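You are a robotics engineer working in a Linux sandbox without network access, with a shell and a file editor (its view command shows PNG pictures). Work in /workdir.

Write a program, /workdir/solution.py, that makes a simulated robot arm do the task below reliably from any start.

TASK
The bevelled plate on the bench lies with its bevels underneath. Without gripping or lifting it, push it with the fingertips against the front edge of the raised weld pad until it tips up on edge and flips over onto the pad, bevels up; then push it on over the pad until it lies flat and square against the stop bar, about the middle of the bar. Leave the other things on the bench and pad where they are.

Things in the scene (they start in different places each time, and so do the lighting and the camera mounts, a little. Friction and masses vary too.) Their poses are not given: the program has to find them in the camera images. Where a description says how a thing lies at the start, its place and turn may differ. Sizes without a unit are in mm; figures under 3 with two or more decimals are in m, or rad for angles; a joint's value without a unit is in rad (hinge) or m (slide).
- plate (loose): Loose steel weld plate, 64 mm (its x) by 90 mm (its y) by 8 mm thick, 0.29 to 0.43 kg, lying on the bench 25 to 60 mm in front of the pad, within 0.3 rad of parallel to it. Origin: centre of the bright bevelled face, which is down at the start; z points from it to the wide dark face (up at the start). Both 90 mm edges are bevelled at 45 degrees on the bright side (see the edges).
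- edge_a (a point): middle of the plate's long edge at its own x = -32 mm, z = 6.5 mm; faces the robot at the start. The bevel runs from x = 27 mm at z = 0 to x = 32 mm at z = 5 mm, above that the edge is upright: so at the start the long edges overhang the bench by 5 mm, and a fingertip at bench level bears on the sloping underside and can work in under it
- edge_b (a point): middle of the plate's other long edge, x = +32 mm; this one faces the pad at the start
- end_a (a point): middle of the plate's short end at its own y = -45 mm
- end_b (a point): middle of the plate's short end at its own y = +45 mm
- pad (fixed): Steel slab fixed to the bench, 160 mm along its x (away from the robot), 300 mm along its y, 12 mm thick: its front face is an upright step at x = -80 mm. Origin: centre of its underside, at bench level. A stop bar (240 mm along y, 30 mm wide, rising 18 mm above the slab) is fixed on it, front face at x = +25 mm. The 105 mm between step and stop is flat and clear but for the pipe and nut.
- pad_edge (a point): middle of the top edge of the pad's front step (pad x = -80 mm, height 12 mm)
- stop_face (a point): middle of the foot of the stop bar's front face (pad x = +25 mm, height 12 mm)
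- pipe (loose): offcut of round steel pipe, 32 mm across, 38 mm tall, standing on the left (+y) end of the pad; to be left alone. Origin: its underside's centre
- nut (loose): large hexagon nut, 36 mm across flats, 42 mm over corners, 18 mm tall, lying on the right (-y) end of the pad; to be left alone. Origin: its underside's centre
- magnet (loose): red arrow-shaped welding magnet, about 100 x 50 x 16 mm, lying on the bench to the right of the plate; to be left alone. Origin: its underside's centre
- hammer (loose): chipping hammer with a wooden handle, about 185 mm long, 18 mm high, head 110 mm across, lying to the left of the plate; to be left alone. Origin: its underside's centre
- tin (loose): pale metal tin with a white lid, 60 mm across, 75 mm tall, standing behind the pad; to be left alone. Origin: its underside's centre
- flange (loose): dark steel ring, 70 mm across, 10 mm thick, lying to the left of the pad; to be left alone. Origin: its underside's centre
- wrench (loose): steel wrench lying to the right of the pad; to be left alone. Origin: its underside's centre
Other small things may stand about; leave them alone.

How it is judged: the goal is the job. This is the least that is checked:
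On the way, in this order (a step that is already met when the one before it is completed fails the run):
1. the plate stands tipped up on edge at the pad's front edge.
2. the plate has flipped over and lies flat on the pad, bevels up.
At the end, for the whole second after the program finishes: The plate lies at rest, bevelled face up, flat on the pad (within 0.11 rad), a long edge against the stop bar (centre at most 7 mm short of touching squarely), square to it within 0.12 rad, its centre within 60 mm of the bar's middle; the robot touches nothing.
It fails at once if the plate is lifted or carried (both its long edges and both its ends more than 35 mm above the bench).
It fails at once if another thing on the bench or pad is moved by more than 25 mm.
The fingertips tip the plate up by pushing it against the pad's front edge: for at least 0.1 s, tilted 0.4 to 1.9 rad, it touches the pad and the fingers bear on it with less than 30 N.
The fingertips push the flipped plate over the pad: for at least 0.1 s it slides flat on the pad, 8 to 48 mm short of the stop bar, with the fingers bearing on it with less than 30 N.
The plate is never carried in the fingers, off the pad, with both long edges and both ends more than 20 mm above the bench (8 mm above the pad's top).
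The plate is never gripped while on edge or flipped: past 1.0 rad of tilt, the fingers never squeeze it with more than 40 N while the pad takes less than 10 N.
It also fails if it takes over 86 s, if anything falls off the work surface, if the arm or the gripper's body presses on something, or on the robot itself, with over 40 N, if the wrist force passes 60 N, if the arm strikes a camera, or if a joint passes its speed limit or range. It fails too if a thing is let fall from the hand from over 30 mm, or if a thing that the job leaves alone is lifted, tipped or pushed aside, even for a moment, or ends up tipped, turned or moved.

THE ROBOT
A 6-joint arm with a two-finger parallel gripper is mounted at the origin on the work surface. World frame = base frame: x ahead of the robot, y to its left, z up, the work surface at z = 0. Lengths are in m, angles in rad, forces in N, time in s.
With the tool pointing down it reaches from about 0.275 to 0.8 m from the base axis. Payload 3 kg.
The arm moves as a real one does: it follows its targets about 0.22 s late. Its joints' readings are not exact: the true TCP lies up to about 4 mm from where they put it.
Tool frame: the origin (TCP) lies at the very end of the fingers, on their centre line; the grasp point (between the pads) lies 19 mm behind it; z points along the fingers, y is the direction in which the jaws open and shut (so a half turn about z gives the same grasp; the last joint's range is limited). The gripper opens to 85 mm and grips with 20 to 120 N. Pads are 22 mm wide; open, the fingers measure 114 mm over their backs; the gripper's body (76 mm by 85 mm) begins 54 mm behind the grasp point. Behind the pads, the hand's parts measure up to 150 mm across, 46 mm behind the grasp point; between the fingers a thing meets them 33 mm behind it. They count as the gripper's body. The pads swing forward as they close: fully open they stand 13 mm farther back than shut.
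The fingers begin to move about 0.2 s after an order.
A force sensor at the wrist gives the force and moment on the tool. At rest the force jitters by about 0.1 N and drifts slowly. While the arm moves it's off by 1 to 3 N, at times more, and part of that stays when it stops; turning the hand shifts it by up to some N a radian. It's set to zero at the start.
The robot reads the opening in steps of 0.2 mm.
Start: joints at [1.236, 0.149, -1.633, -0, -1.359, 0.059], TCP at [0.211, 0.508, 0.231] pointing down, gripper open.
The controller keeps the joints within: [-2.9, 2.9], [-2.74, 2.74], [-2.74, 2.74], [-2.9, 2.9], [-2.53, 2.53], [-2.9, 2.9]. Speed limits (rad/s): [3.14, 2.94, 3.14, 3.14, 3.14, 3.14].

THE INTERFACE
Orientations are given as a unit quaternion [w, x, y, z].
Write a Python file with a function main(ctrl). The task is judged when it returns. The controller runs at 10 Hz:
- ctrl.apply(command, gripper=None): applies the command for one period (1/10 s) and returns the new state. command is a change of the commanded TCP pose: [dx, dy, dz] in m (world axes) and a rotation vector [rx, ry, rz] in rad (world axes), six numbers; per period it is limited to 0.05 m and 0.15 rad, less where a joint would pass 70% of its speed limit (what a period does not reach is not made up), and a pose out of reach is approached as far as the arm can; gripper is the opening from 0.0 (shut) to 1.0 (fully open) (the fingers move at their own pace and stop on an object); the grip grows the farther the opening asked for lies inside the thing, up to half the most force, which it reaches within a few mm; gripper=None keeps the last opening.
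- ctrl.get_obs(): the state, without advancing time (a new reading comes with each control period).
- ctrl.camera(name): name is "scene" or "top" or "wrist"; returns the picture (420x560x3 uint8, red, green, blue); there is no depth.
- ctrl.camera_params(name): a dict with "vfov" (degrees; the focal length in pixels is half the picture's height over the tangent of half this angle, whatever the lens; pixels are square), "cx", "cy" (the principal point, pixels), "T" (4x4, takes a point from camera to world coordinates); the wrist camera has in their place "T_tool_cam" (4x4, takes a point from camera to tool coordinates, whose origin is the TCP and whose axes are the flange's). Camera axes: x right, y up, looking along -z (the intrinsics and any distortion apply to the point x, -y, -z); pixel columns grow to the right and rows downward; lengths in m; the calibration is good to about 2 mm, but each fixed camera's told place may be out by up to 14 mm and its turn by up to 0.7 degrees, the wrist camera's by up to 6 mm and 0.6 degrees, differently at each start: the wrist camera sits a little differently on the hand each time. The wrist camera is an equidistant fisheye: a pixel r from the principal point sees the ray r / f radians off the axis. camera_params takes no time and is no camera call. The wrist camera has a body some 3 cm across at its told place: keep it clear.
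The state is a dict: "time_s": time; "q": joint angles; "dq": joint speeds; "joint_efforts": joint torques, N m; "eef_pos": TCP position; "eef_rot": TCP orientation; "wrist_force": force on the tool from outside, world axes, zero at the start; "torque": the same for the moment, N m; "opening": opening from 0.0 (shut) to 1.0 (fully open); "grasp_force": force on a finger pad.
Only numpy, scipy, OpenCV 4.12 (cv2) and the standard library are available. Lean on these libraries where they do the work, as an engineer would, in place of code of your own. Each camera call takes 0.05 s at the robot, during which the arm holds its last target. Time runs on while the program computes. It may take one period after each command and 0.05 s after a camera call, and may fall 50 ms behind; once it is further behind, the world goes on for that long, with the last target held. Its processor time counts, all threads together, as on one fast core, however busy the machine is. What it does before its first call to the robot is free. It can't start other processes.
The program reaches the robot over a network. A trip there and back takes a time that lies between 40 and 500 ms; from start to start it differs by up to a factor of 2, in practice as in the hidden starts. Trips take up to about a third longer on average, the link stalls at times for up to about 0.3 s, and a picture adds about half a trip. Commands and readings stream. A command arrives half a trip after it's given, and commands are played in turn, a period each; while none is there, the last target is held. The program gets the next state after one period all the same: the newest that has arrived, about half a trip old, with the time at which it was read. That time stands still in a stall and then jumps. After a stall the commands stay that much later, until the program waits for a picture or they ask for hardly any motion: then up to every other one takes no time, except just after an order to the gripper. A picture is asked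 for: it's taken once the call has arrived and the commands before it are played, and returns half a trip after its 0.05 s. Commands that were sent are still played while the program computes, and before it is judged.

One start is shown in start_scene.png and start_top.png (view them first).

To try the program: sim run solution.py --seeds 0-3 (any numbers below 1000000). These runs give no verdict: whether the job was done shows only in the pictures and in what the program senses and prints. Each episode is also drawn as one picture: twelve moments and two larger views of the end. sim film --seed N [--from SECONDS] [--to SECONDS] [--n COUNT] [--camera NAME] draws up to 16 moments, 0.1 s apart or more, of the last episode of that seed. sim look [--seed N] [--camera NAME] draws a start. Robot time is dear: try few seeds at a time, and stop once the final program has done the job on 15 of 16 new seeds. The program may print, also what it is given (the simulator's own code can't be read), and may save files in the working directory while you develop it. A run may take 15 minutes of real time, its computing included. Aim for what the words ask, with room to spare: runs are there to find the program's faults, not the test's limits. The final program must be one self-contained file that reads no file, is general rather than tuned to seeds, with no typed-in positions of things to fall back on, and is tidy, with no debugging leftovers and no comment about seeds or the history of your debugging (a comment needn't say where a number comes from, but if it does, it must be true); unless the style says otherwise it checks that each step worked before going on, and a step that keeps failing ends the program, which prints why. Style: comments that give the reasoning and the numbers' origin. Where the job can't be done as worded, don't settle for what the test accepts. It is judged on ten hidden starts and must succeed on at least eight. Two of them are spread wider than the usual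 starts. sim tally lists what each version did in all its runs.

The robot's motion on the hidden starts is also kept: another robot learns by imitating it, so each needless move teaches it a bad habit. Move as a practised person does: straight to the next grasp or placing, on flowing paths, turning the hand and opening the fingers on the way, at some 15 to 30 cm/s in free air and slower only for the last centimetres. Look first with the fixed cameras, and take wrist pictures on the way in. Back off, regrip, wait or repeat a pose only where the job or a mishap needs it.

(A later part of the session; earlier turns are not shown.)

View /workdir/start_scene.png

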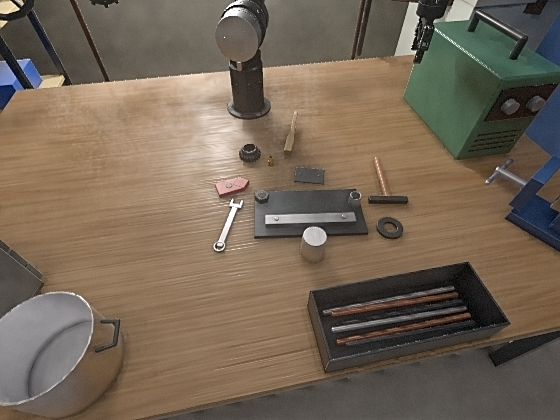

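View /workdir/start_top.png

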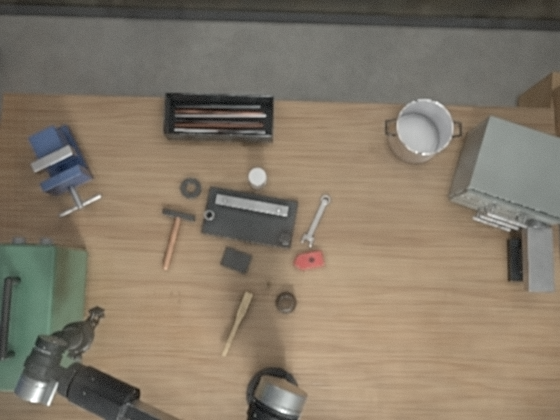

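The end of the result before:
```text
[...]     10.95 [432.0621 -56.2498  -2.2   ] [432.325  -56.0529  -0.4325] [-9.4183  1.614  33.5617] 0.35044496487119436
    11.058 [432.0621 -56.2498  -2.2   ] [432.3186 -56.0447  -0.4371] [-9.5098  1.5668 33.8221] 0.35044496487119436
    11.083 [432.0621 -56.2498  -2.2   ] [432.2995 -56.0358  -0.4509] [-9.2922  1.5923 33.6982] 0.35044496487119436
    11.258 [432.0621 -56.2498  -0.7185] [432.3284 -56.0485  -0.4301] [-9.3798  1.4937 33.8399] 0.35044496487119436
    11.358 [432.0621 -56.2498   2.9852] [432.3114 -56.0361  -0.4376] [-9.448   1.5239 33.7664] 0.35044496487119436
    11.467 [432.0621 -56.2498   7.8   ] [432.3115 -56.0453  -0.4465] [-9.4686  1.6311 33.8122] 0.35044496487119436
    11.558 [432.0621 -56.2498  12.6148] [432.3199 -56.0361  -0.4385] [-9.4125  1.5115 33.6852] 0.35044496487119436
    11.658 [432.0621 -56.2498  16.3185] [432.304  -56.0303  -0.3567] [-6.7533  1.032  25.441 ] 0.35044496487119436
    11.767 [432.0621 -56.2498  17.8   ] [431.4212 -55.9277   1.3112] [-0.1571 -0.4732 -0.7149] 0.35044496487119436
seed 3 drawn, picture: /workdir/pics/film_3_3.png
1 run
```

```bash
cd /workdir; python3 - <<'E'
import pickle,glob,cv2,numpy as np
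D=pickle.load(open(sorted(glob.glob('data/s1*'))[0],'rb'))
cv2.imwrite('m.png',np.hstack([cv2.resize(D['pics'][i][0][...,::-1],None,fx=1.7,fy=1.7,interpolation=cv2.INTER_CUBIC) for i in (1,2)]))
E
```

View /workdir/m.png

View /workdir/pics/film_3_3.png

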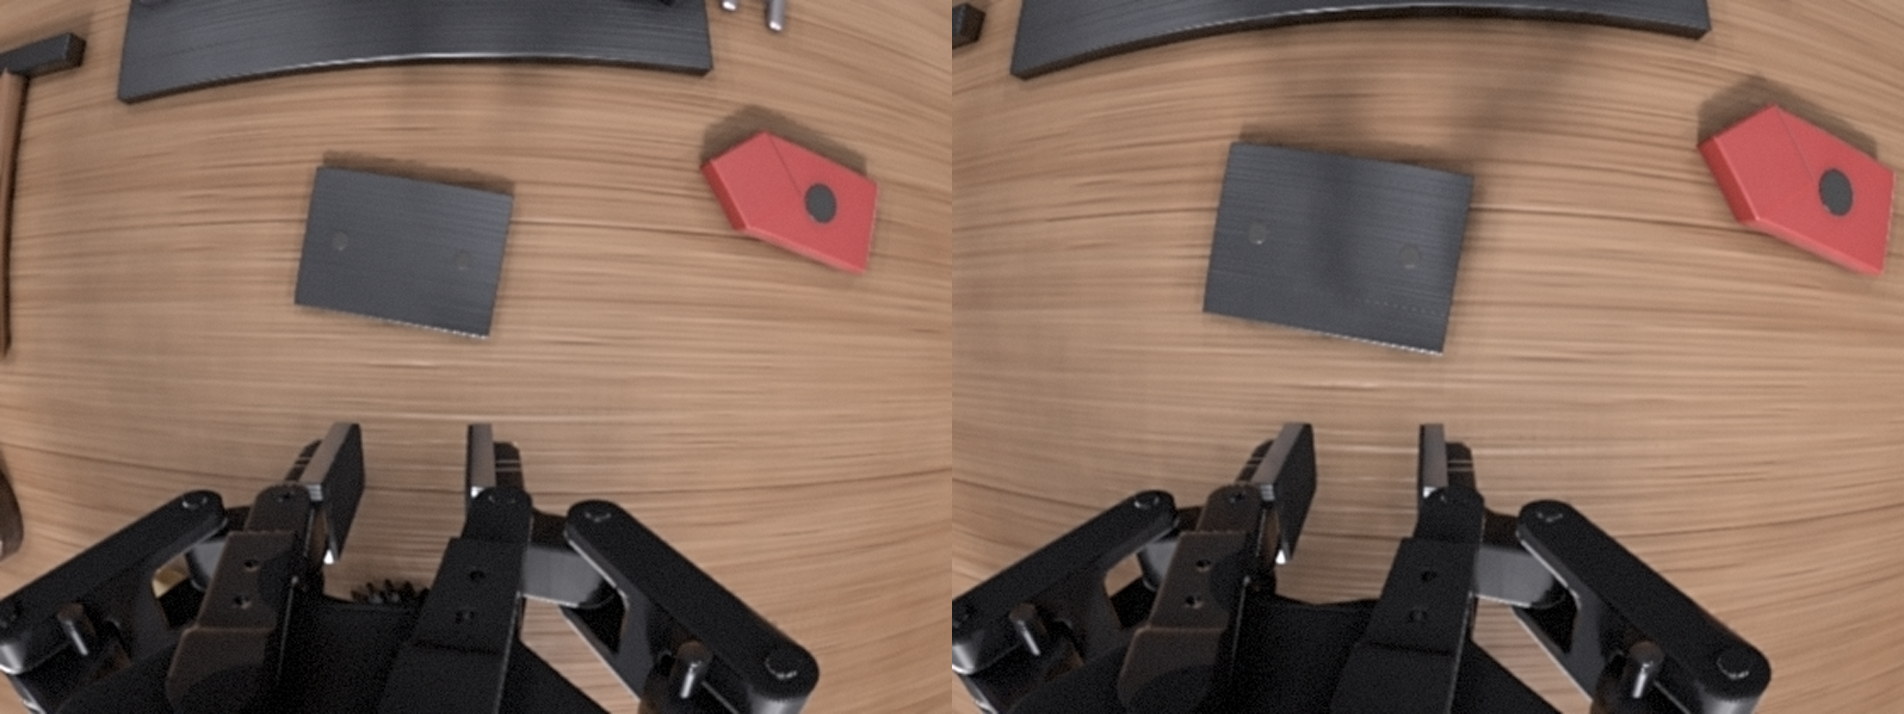

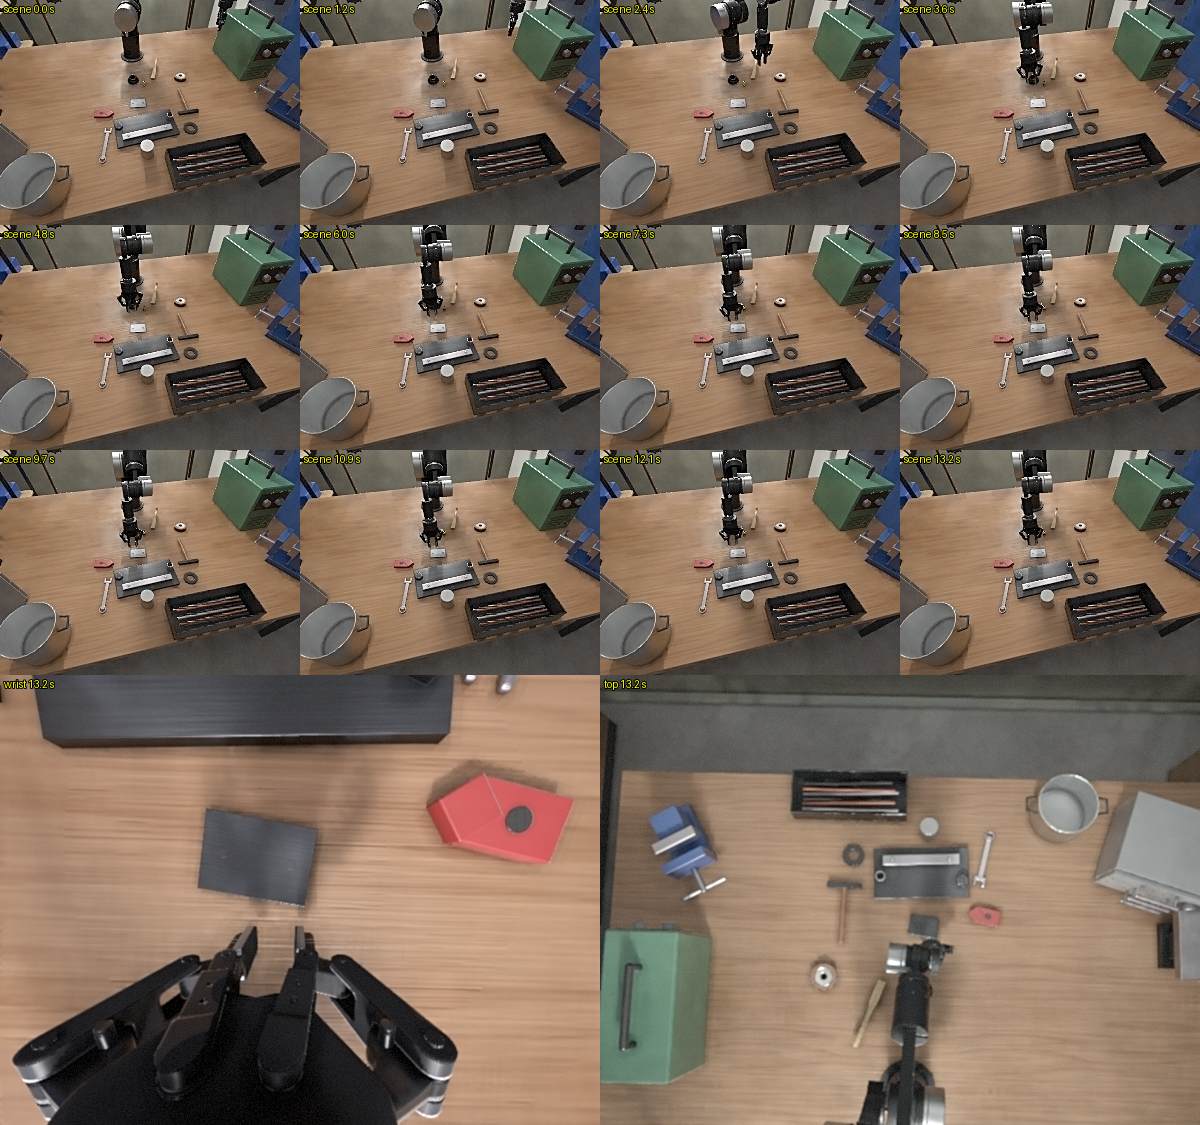

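```bash
cd /workdir; cat > lib1.py <<'E'
from scipy.optimize import least_squares
def tool_T(o):
    T=np.eye(4); T[:3,:3]=Rot.from_quat(o['eef_rot'],scalar_first=True).as_matrix(); T[:3,3]=o['eef_pos']; return T
def seg(a,b,n,out):
    return np.hstack([np.linspace(a,b,n),np.tile([*out,0],(n,1))])
PAD_E=np.vstack([seg([-.08,-.145,0],[-.08,.145,0],50,[-1,0]),seg([-.075,-.15,.012],[-.0,-.15,.012],20,[0,-1]),seg([-.075,.15,.012],[-.0,.15,.012],20,[0,1])])
PL_E=np.vstack([seg([s*.032,-.041,.008],[s*.032,.041,.008],20,[s,0]) for s in(-1,1)]+[seg([-.028,s*.045,.008],[.028,s*.045,.008],14,[0,s]) for s in(-1,1)])
def place(E,pose):
    R=Rot.from_euler('z',pose[2]).as_matrix()
    return E[:,:3]@R.T+[pose[0],pose[1],0],E[:,3:]@R.T
def fine(v,pad,pl,dbg=None):
    warm,lum=maps(v.img); wood=np.median(warm[warm>0.15]); w=np.clip(warm/wood,.2,.8)
    res=.002
    X,Y=np.meshgrid(np.arange(-22,23)*res,np.arange(-29,30)*res,indexing='ij')
    t=(~box(X,Y,-.032,.032,-.045,.045)).astype(np.float32)
    s,p2=match(v,[w],[t],pl[:2],np.arange(-.09,.09,res),np.arange(-.105,.105,res),[pl[2]],.008,res)
    pad=pad+p2-pl; x=np.array([*pad,*p2,0,0,0]); T0=v.T.copy()
    f=cv2.GaussianBlur(v.img.astype(np.float32),(0,0),.8); chroma=f[...,0]-f[...,2]
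    def pts(x):
        v.T=T0.copy(); v.T[2,3]+=x[6]; v.T[:3,:3]=Rot.from_rotvec([x[7],x[8],0]).as_matrix()@T0[:3,:3]
        a,an=place(PAD_E,x[:3]); b,bn=place(PL_E,x[3:6]); return np.vstack([a,b]),np.vstack([an,bn])
    for reach in (16,7,4):
        P,N=pts(x); uv=v.project(P); tg=v.project(P+1e-3*np.cross(N,[0,0,1]))-uv
        n=np.stack([tg[:,1],-tg[:,0]],1); n/=np.linalg.norm(n,axis=1,keepdims=True)
        n*=np.sign(((v.project(P+1e-3*N)-uv)*n).sum(1))[:,None]
        d=np.arange(-reach,reach+.1,.25); g=(uv[:,None]+d[None,:,None]*n[:,None]).astype(np.float32)
        sm=lambda im:cv2.remap(im,g[...,0],g[...,1],cv2.INTER_CUBIC,borderMode=cv2.BORDER_REPLICATE)
        gr=np.gradient(cv2.GaussianBlur(sm(chroma),(0,0),2,sigmaY=1e-3),axis=1); gw=np.gradient(cv2.GaussianBlur(sm(w),(0,0),6,sigmaY=1e-3),axis=1)
        k=(np.maximum(gr,0)*(gw>.25*gw.max(1,keepdims=True))).argmax(1)
        ok=(uv>4).all(1)&(uv<[555,415]).all(1)&(gw.max(1)>.015)
        hit=uv+d[k][:,None]*n
        r=lambda x:np.r_[((v.project(pts(x)[0])-hit)*n).sum(1)[ok],x[6]/.005*.5,x[7:]/.006*1.]
        x=least_squares(r,x,loss='soft_l1',f_scale=.5,x_scale=[1,1,10,1,1,10,1,5,5]).x
    e=r(x)[:-3]
    if dbg is not None: dbg.update(hit=hit[ok],uv=v.project(pts(x)[0])[ok],e=e)
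    return x,s,np.mean(abs(e)<1),ok.sum()
E
cat > t1.py <<'E'
exec(open('lib0.py').read()); exec(open('lib1.py').read())
import pickle,glob,time
np.set_printoptions(precision=4,suppress=True,linewidth=200)
D=pickle.load(open(sorted(glob.glob('data/s1*'))[0],'rb'))
for im,p,o in D['pics']:
    v=View(im,p,tool_T(o)@p['T_tool_cam'],True); d={}; t=time.process_time()
    print(fine(v,D['pad'],D['pl'],d),time.process_time()-t); print(np.round(d['e'],1))
out=cv2.resize(im[...,::-1],None,fx=3,fy=3,interpolation=cv2.INTER_CUBIC)
for h in d['hit']: cv2.circle(out,tuple(np.int32(h*3+1.5)),1,(0,255,0),-1)
for s in(-1,1):
  for xx in (-.011,.011):
    h=v.project((tool_T(o)@[xx,s*.0149,-.001,1])[:3]); cv2.circle(out,tuple(np.int32(h*3+1.5)),2,(0,0,255),-1)
cv2.imwrite('m.png',out)
E
python3 t1.py
```

View /workdir/m.png

```text
(array([ 0.6681, -0.0351,  0.0326,  0.498 , -0.0445, -0.1578, -0.0004,  0.0031, -0.0061]), np.float32(0.97433424), np.float64(0.8823529411764706), np.int64(136)) 0.06276208700000008
[-0.2 -0.2 -0.2 -0.5 -0.7 -0.7 -0.5 -0.5 -0.2  1.3  1.1 -0.2 -0.4 -0.2  2.1  2.3  2.1  1.6  1.3 -0.7  1.3  1.1  1.8  1.3  1.1  1.4 -0.4 -0.4  0.6  2.1 -0.4 -0.4 -0.6 -0.6 -0.6 -0.6 -0.4  0.1  1.9
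 -0.4 -0.6 -0.4 -0.6 -0.1  1.2 -0.1 -0.1  0.2 -0.1  0.2  0.2 -0.   0.2  0.2  0.2 -0.  -0.  -0.   0.2  0.2 -0.  -0.   0.3 -0.2  0.   0.3  0.3  0.  -0.5 -0.5 -0.2 -0.2 -0.5 -0.2 -0.5 -0.5 -0.5 -0.5
  0.   0.  -0.3 -0.  -0.3 -0.3 -0.3 -0.3 -0.3 -0.3 -0.1 -0.1 -0.3 -0.3 -0.6 -0.6 -0.6 -0.6 -0.  -0.5 -0.3 -0.  -0.5 -0.3 -0.3 -0.5 -0.3 -0.3 -0.3 -0.   0.2  0.2  0.2 -0.1  0.2 -0.  -0.   0.2  0.2
 -0.  -0.   0.2  0.2 -0.   0.2  0.2  0.2  0.2  0.2 -0.   0.2 -0.   0.2 -0.3  0.2  0.2 -0.3 -0. ]
(array([ 0.6647, -0.0264,  0.0396,  0.4945, -0.0376, -0.1442, -0.0019,  0.0038, -0.007 ]), np.float32(0.98653513), np.float64(0.9136690647482014), np.int64(139)) 0.059658058999999986
[ 0.3 -0.2 -0.4 -0.4 -0.2  0.3  2.1 -0.2 -0.4 -0.4 -0.2  1.6  1.3 -0.4 -0.9 -0.4 -0.4 -0.7  0.6  1.6  0.8  0.6  1.1  0.8  0.8 -0.9 -0.4  0.6 -0.2  0.3  1.1  0.6 -0.2 -0.9 -1.2 -0.9 -1.2  1.3 -0.4
  0.3 -0.4  1.1 -0.4  0.8 -1.  -1.  -1.   0.   1.3  1.3  0.   0.   0.   0.   0.   0.   0.3  0.3  0.6  0.1  0.3  0.1  0.1  0.1  0.1  0.1  0.1  0.1 -0.2  0.1 -0.2 -0.3 -0.3 -0.3 -0.5 -0.3 -0.3 -0.3
 -0.3 -0.3 -0.5 -0.3 -0.3 -0.3 -0.3 -0.  -0.  -0.3 -0.  -0.  -0.  -0.2 -0.2 -0.2 -0.5 -0.2 -0.5 -0.7 -0.2  0.   0.  -0.2 -0.5 -0.2 -0.2 -0.2 -0.2  0.3 -0.2 -0.2 -0.2  0.2 -0.  -0.  -0.   0.3  0.
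  0.3  0.   0.   0.   0.   0.   0.   0.3 -0.   0.2  0.2  0.2 -0.   0.2  0.2 -0.  -0.  -0.  -0.  -0.  -0.  -0. ]
(array([ 0.6672, -0.0249,  0.0408,  0.4934, -0.0367, -0.1456, -0.002 ,  0.0091, -0.0028]), np.float32(0.98493624), np.float64(0.9834710743801653), np.int64(121)) 0.07992035899999994
[ 0.2  0.5  0.5 -0.   0.3 -0.2  0.3  0.5  0.3  0.6  0.1 -1.4 -0.7 -0.2  0.1  0.2 -0.1 -0.3 -0.1 -0.6 -0.5 -0.5 -0.8 -0.5 -1.   0.   0.  -0.2 -0.2 -0.5  0.1 -0.2  0.1 -0.2  0.3  0.6  0.4  0.4  0.1
  0.1  0.1  0.4  0.2  0.2  0.4  0.6  0.1  0.1  0.4  0.1 -0.2  0.1  0.  -0.2 -0.2 -0.2 -0.5 -0.2 -0.2 -0.2 -0.5  0.  -0.3 -0.   0.2 -0.5  0.2 -0.  -0.3 -0.3 -0.1  0.2 -0.1 -0.2  0.   0.  -0.2 -0.5
 -0.5 -0.2 -0.2 -0.2 -0.  -0.3 -0.  -0.  -0.  -0.  -0.3 -0.3 -0.  -0.3  0.2  0.2  0.2  0.2 -0.3  0.2 -0.1 -0.1  0.2 -0.1 -0.1  0.2 -0.3  0.4  0.2  0.2  0.2 -0.1  0.2  0.4  0.4  0.4 -0.1 -0.1 -0.1
 -0.1 -0.1 -0.1  0.1]
```

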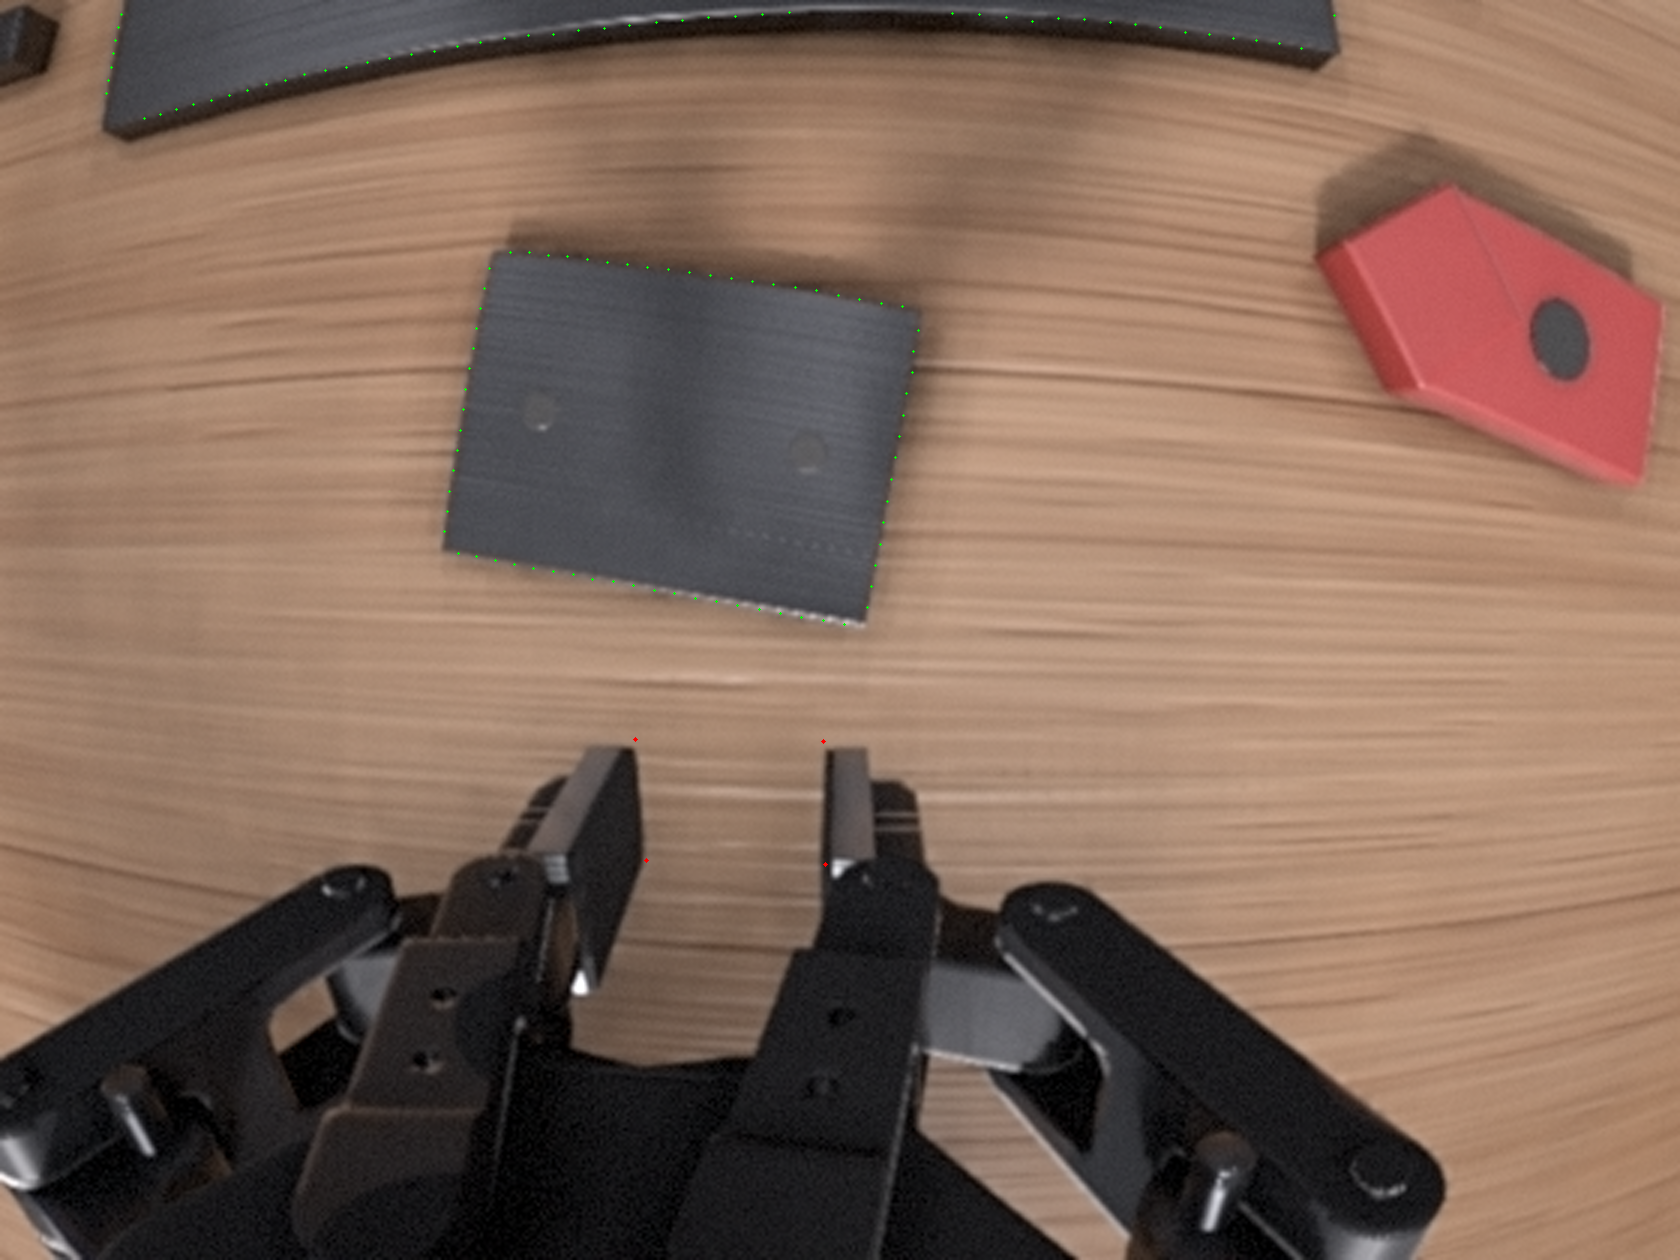

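```bash
cd /workdir; python3 - <<'E'
s=open('lib1.py').read()
s=s.replace("k=(np.maximum(gr,0)*(gw>.25*gw.max(1,keepdims=True))).argmax(1)","gl=np.gradient(cv2.GaussianBlur(sm(lum),(0,0),2,sigmaY=1e-3),axis=1); sc=np.maximum(gr,0)*(gw>.25*gw.max(1,keepdims=True)); sc[:50]=(np.maximum(gr,0)*np.maximum(gl,0))[:50]; k=sc.argmax(1)")
open('lib1.py','w').write(s)
E
python3 t1.py | grep array
cat > exp_head.py <<'E'
import pickle,time
def Rtool(yaw,lean): return Rot.from_euler('z',yaw)*Rot.from_euler('y',-lean)*Rot.from_euler('x',np.pi)
def main(ctrl):
    np.set_printoptions(precision=2,suppress=True,linewidth=200)
    o=ctrl.get_obs(); P=o['eef_pos'].copy(); R=Rot.from_quat(o['eef_rot'],scalar_first=True)
    D={'log':[],'pics':[]}
    p=ctrl.camera_params('top'); v=View(ctrl.camera('top'),p,p['T'],False); D['top']=(v.img,p)
    s,pad,s2,pl=coarse(v); D['pad']=pad; D['pl']=pl
    def step(p,r=None,g=None):
        nonlocal P,R
        r=R if r is None else r
        o=ctrl.apply([*(p-P),*(r*R.inv()).as_rotvec()],g); P,R=p,r
        D['log'].append((P,o)); return o
    def move(p,r,T,g=None):
        p0,r0=P,R; w=(r*r0.inv()).as_rotvec(); n=int(T*10)
        for i in range(1,n+1):
            u=i/n; u=u*u*(3-2*u)
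            o=step(p0+(p-p0)*u,Rot.from_rotvec(w*u)*r0,g)
        return o
    def wait(n):
        for i in range(n): o=step(P)
        return o
    def pic():
        im=ctrl.camera('wrist'); o=ctrl.get_obs(); p=ctrl.camera_params('wrist')
        D['pics'].append((im,p,o)); return View(im,p,tool_T(o)@p['T_tool_cam'],True)
    xy=pl[:2]+rot2(pad[2])@[-.04,0]
    move(np.array([*xy,.10]),Rtool(pad[2],0.1),2.8,0.35); wait(4)
    x,*q=fine(pic(),pad,pl); print(x*1e3,q); pad,pl=x[:3],x[3:6]; D['x']=x
    Rz=Rot.from_euler('z',pad[2]).as_matrix(); org=np.array([*pad[:2],0])+Rz@[-.08,0,0]
    W=lambda u,v,z: org+Rz@[u,v,z]
    L=lambda p:Rz.T@(p-org)
    pu,pv,_=L(np.array([*pl[:2],0]))
    LEAN=0.05
    move(W(pu-.06,pv,.02),Rtool(pad[2],LEAN),.8); move(W(pu-.06,pv,.004),R,.4); f0=wait(4)['wrist_force']
    for i in range(60):
        o=step(P-[0,0,.0003])
        if o['wrist_force'][2]-f0[2]>2: break
    z0=o['eef_pos'][2]; print('z0',z0*1e3,o['wrist_force'])
    step(W(pu-.06,pv,z0+.0003)); wait(2); pic()
    move(W(-.075-.007,pv,z0+.0003),R,1.5); wait(4); pic(); n=len(D['log']); f0=wait(1)['wrist_force']
    for i in range(80):
        o=step(P+Rz@[.0003,0,0])
        if (Rz.T@(o['wrist_force']-f0))[0]<-5: break
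    u0=L(o['eef_pos'])[0]; print('u0',u0*1e3)
    def report():
        for p,o in D['log'][n:]: print('%.2f'%o['time_s'],L(p)*1e3,L(o['eef_pos'])*1e3,Rz.T@o['wrist_force'])
        pickle.dump(D,open(f'/workdir/data/s2_{int(time.time()*1000)}.pkl','wb'))
    def corner(t,x=-.032,z=.005):
        c,s=np.cos(t),np.sin(t)
        return np.array([(x-.032)*c+(z-.008)*s, -x*s+z*c+max(.027*s,.032*s-.005*c)])
E
cat > e1.py <<'E'
    wait(6)
    move(W(u0+.0006,pv,z0+.0003),R,.2); wait(5)
    for t in np.radians(np.arange(0,41,1.)):
        c=corner(t)-corner(0)
        o=step(W(u0+.0006+c[0],pv,z0+.0003+c[1]))
    wait(6)
    for i in range(30):
        o=step(P+Rz@[.0003,0,0])
        if np.linalg.norm(o['wrist_force'])>30: break
    wait(3); pic()
    report()
E
cat lib0.py lib1.py exp_head.py e1.py > probe2.py; sim run probe2.py --seeds 4
```

```text
(array([ 0.6675, -0.0352,  0.0306,  0.4983, -0.0445, -0.1561, -0.0005,  0.0032, -0.0072]), np.float32(0.97433424), np.float64(1.0), np.int64(132)) 0.06679986599999999
(array([ 0.6633, -0.0263,  0.0437,  0.4944, -0.0376, -0.1437, -0.0019,  0.0038, -0.0065]), np.float32(0.98653513), np.float64(1.0), np.int64(136)) 0.061004878999999956
(array([ 0.6362, -0.0269,  0.0465,  0.4928, -0.0377, -0.1452, -0.0018,  0.0044,  0.0002]), np.float32(0.98493624), np.float64(1.0), np.int64(78)) 0.073169021
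seed 4: stopped at 9.35 s: the force at the wrist passed 60 N (9.35 s, 0.4 s of it while the program computed)
  peaks (forces smoothed over 0.04 s; joint_speed as a share of its limit): {'wrist_N': 61.03, 'joint_speed': 0.23}
  printed:
    [ 668.68  -61.74 -202.62  519.59  -36.96 -382.96    5.63    1.34   -6.68] [np.float32(0.9435335), np.float64(0.9664429530201343), np.int64(149)]
    z0 -0.5095987535562279 [-0.2   0.88  2.88]
seed 4 drawn, picture: /workdir/pics/film_4_4.png
1 run
```

```bash
cd /workdir; sim film --seed 4 --from 7.5 --to 9.35 --n 6 --camera wrist
```

```text
picture: /workdir/pics/part_0_4.png
```

View /workdir/pics/part_0_4.png

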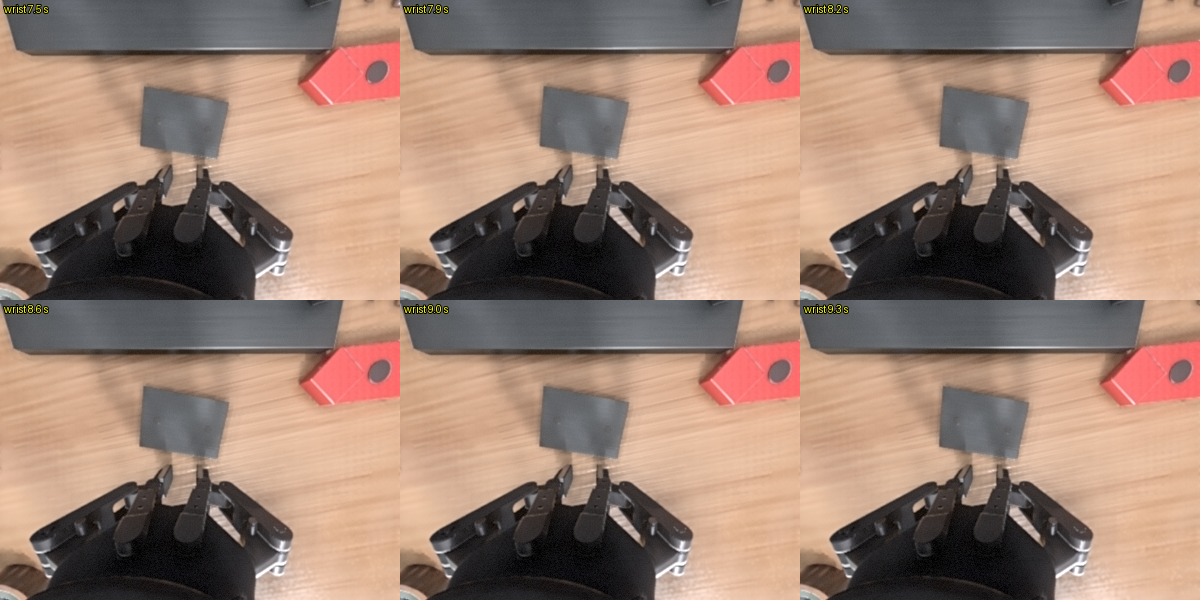

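```bash
cd /workdir; python3 - <<'E'
s=open('exp_head.py').read()
s=s.replace("D['log'].append((P,o)); return o","D['log'].append((P,o))\n        if D.get('pr'): print('%.2f'%o['time_s'],L(P)*1e3,L(o['eef_pos'])*1e3,Rz.T@o['wrist_force'])\n        return o")
s=s.replace("        for p,o in D['log'][n:]: print('%.2f'%o['time_s'],L(p)*1e3,L(o['eef_pos'])*1e3,Rz.T@o['wrist_force'])\n","")
s=s.replace("z0=o['eef_pos'][2];","z0=o['eef_pos'][2]+.0012; D['pr']=1;")
open('exp_head.py','w').write(s)
E
cat lib0.py lib1.py exp_head.py e1.py > probe2.py; sim run probe2.py --seeds 4
```

```text
seed 4: stopped at 8.96 s: the force at the wrist passed 60 N (8.96 s, 0.15 s of it while the program computed)
  peaks (forces smoothed over 0.04 s; joint_speed as a share of its limit): {'wrist_N': 60.62, 'joint_speed': 0.23}
  printed:
    [ 668.6   -61.99 -200.9   519.45  -37.36 -382.09    5.49    1.32   -6.73] [np.float32(0.9437464), np.float64(0.9664429530201343), np.int64(149)]
    z0 0.6820660912723773 [-0.25  0.6   3.69]
    7.67 [-131.07   -5.63    0.98] [-131.03   -5.3    -0.64] [-1.4   0.51  9.02]
    7.78 [-131.07   -5.63    0.98] [-130.97   -5.32   -0.68] [-2.53  0.41 14.35]
    7.84 [-131.07   -5.63    0.98] [-130.99   -5.33   -0.73] [-2.8   0.46 16.37]
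    8.29 [-130.44   -5.63    0.98] [-130.96   -5.31   -0.7 ] [-2.94  0.39 16.32]
    8.39 [-128.68   -5.63    0.98] [-130.99   -5.32   -0.72] [-2.86  0.57 16.26]
    8.47 [-125.97   -5.63    0.98] [-130.98   -5.31   -0.71] [-2.82  0.49 16.29]
    8.58 [-122.46   -5.63    0.98] [-130.97   -5.31   -0.7 ] [-2.89  0.48 16.39]
    8.69 [-118.35   -5.63    0.98] [-130.99   -5.34   -0.72] [-2.86  1.36 16.3 ]
    8.79 [-113.8    -5.63    0.98] [-130.86   -5.48   -0.81] [-12.77   8.44  23.98]
seed 4 drawn, picture: /workdir/pics/film_5_4.png
1 run
```

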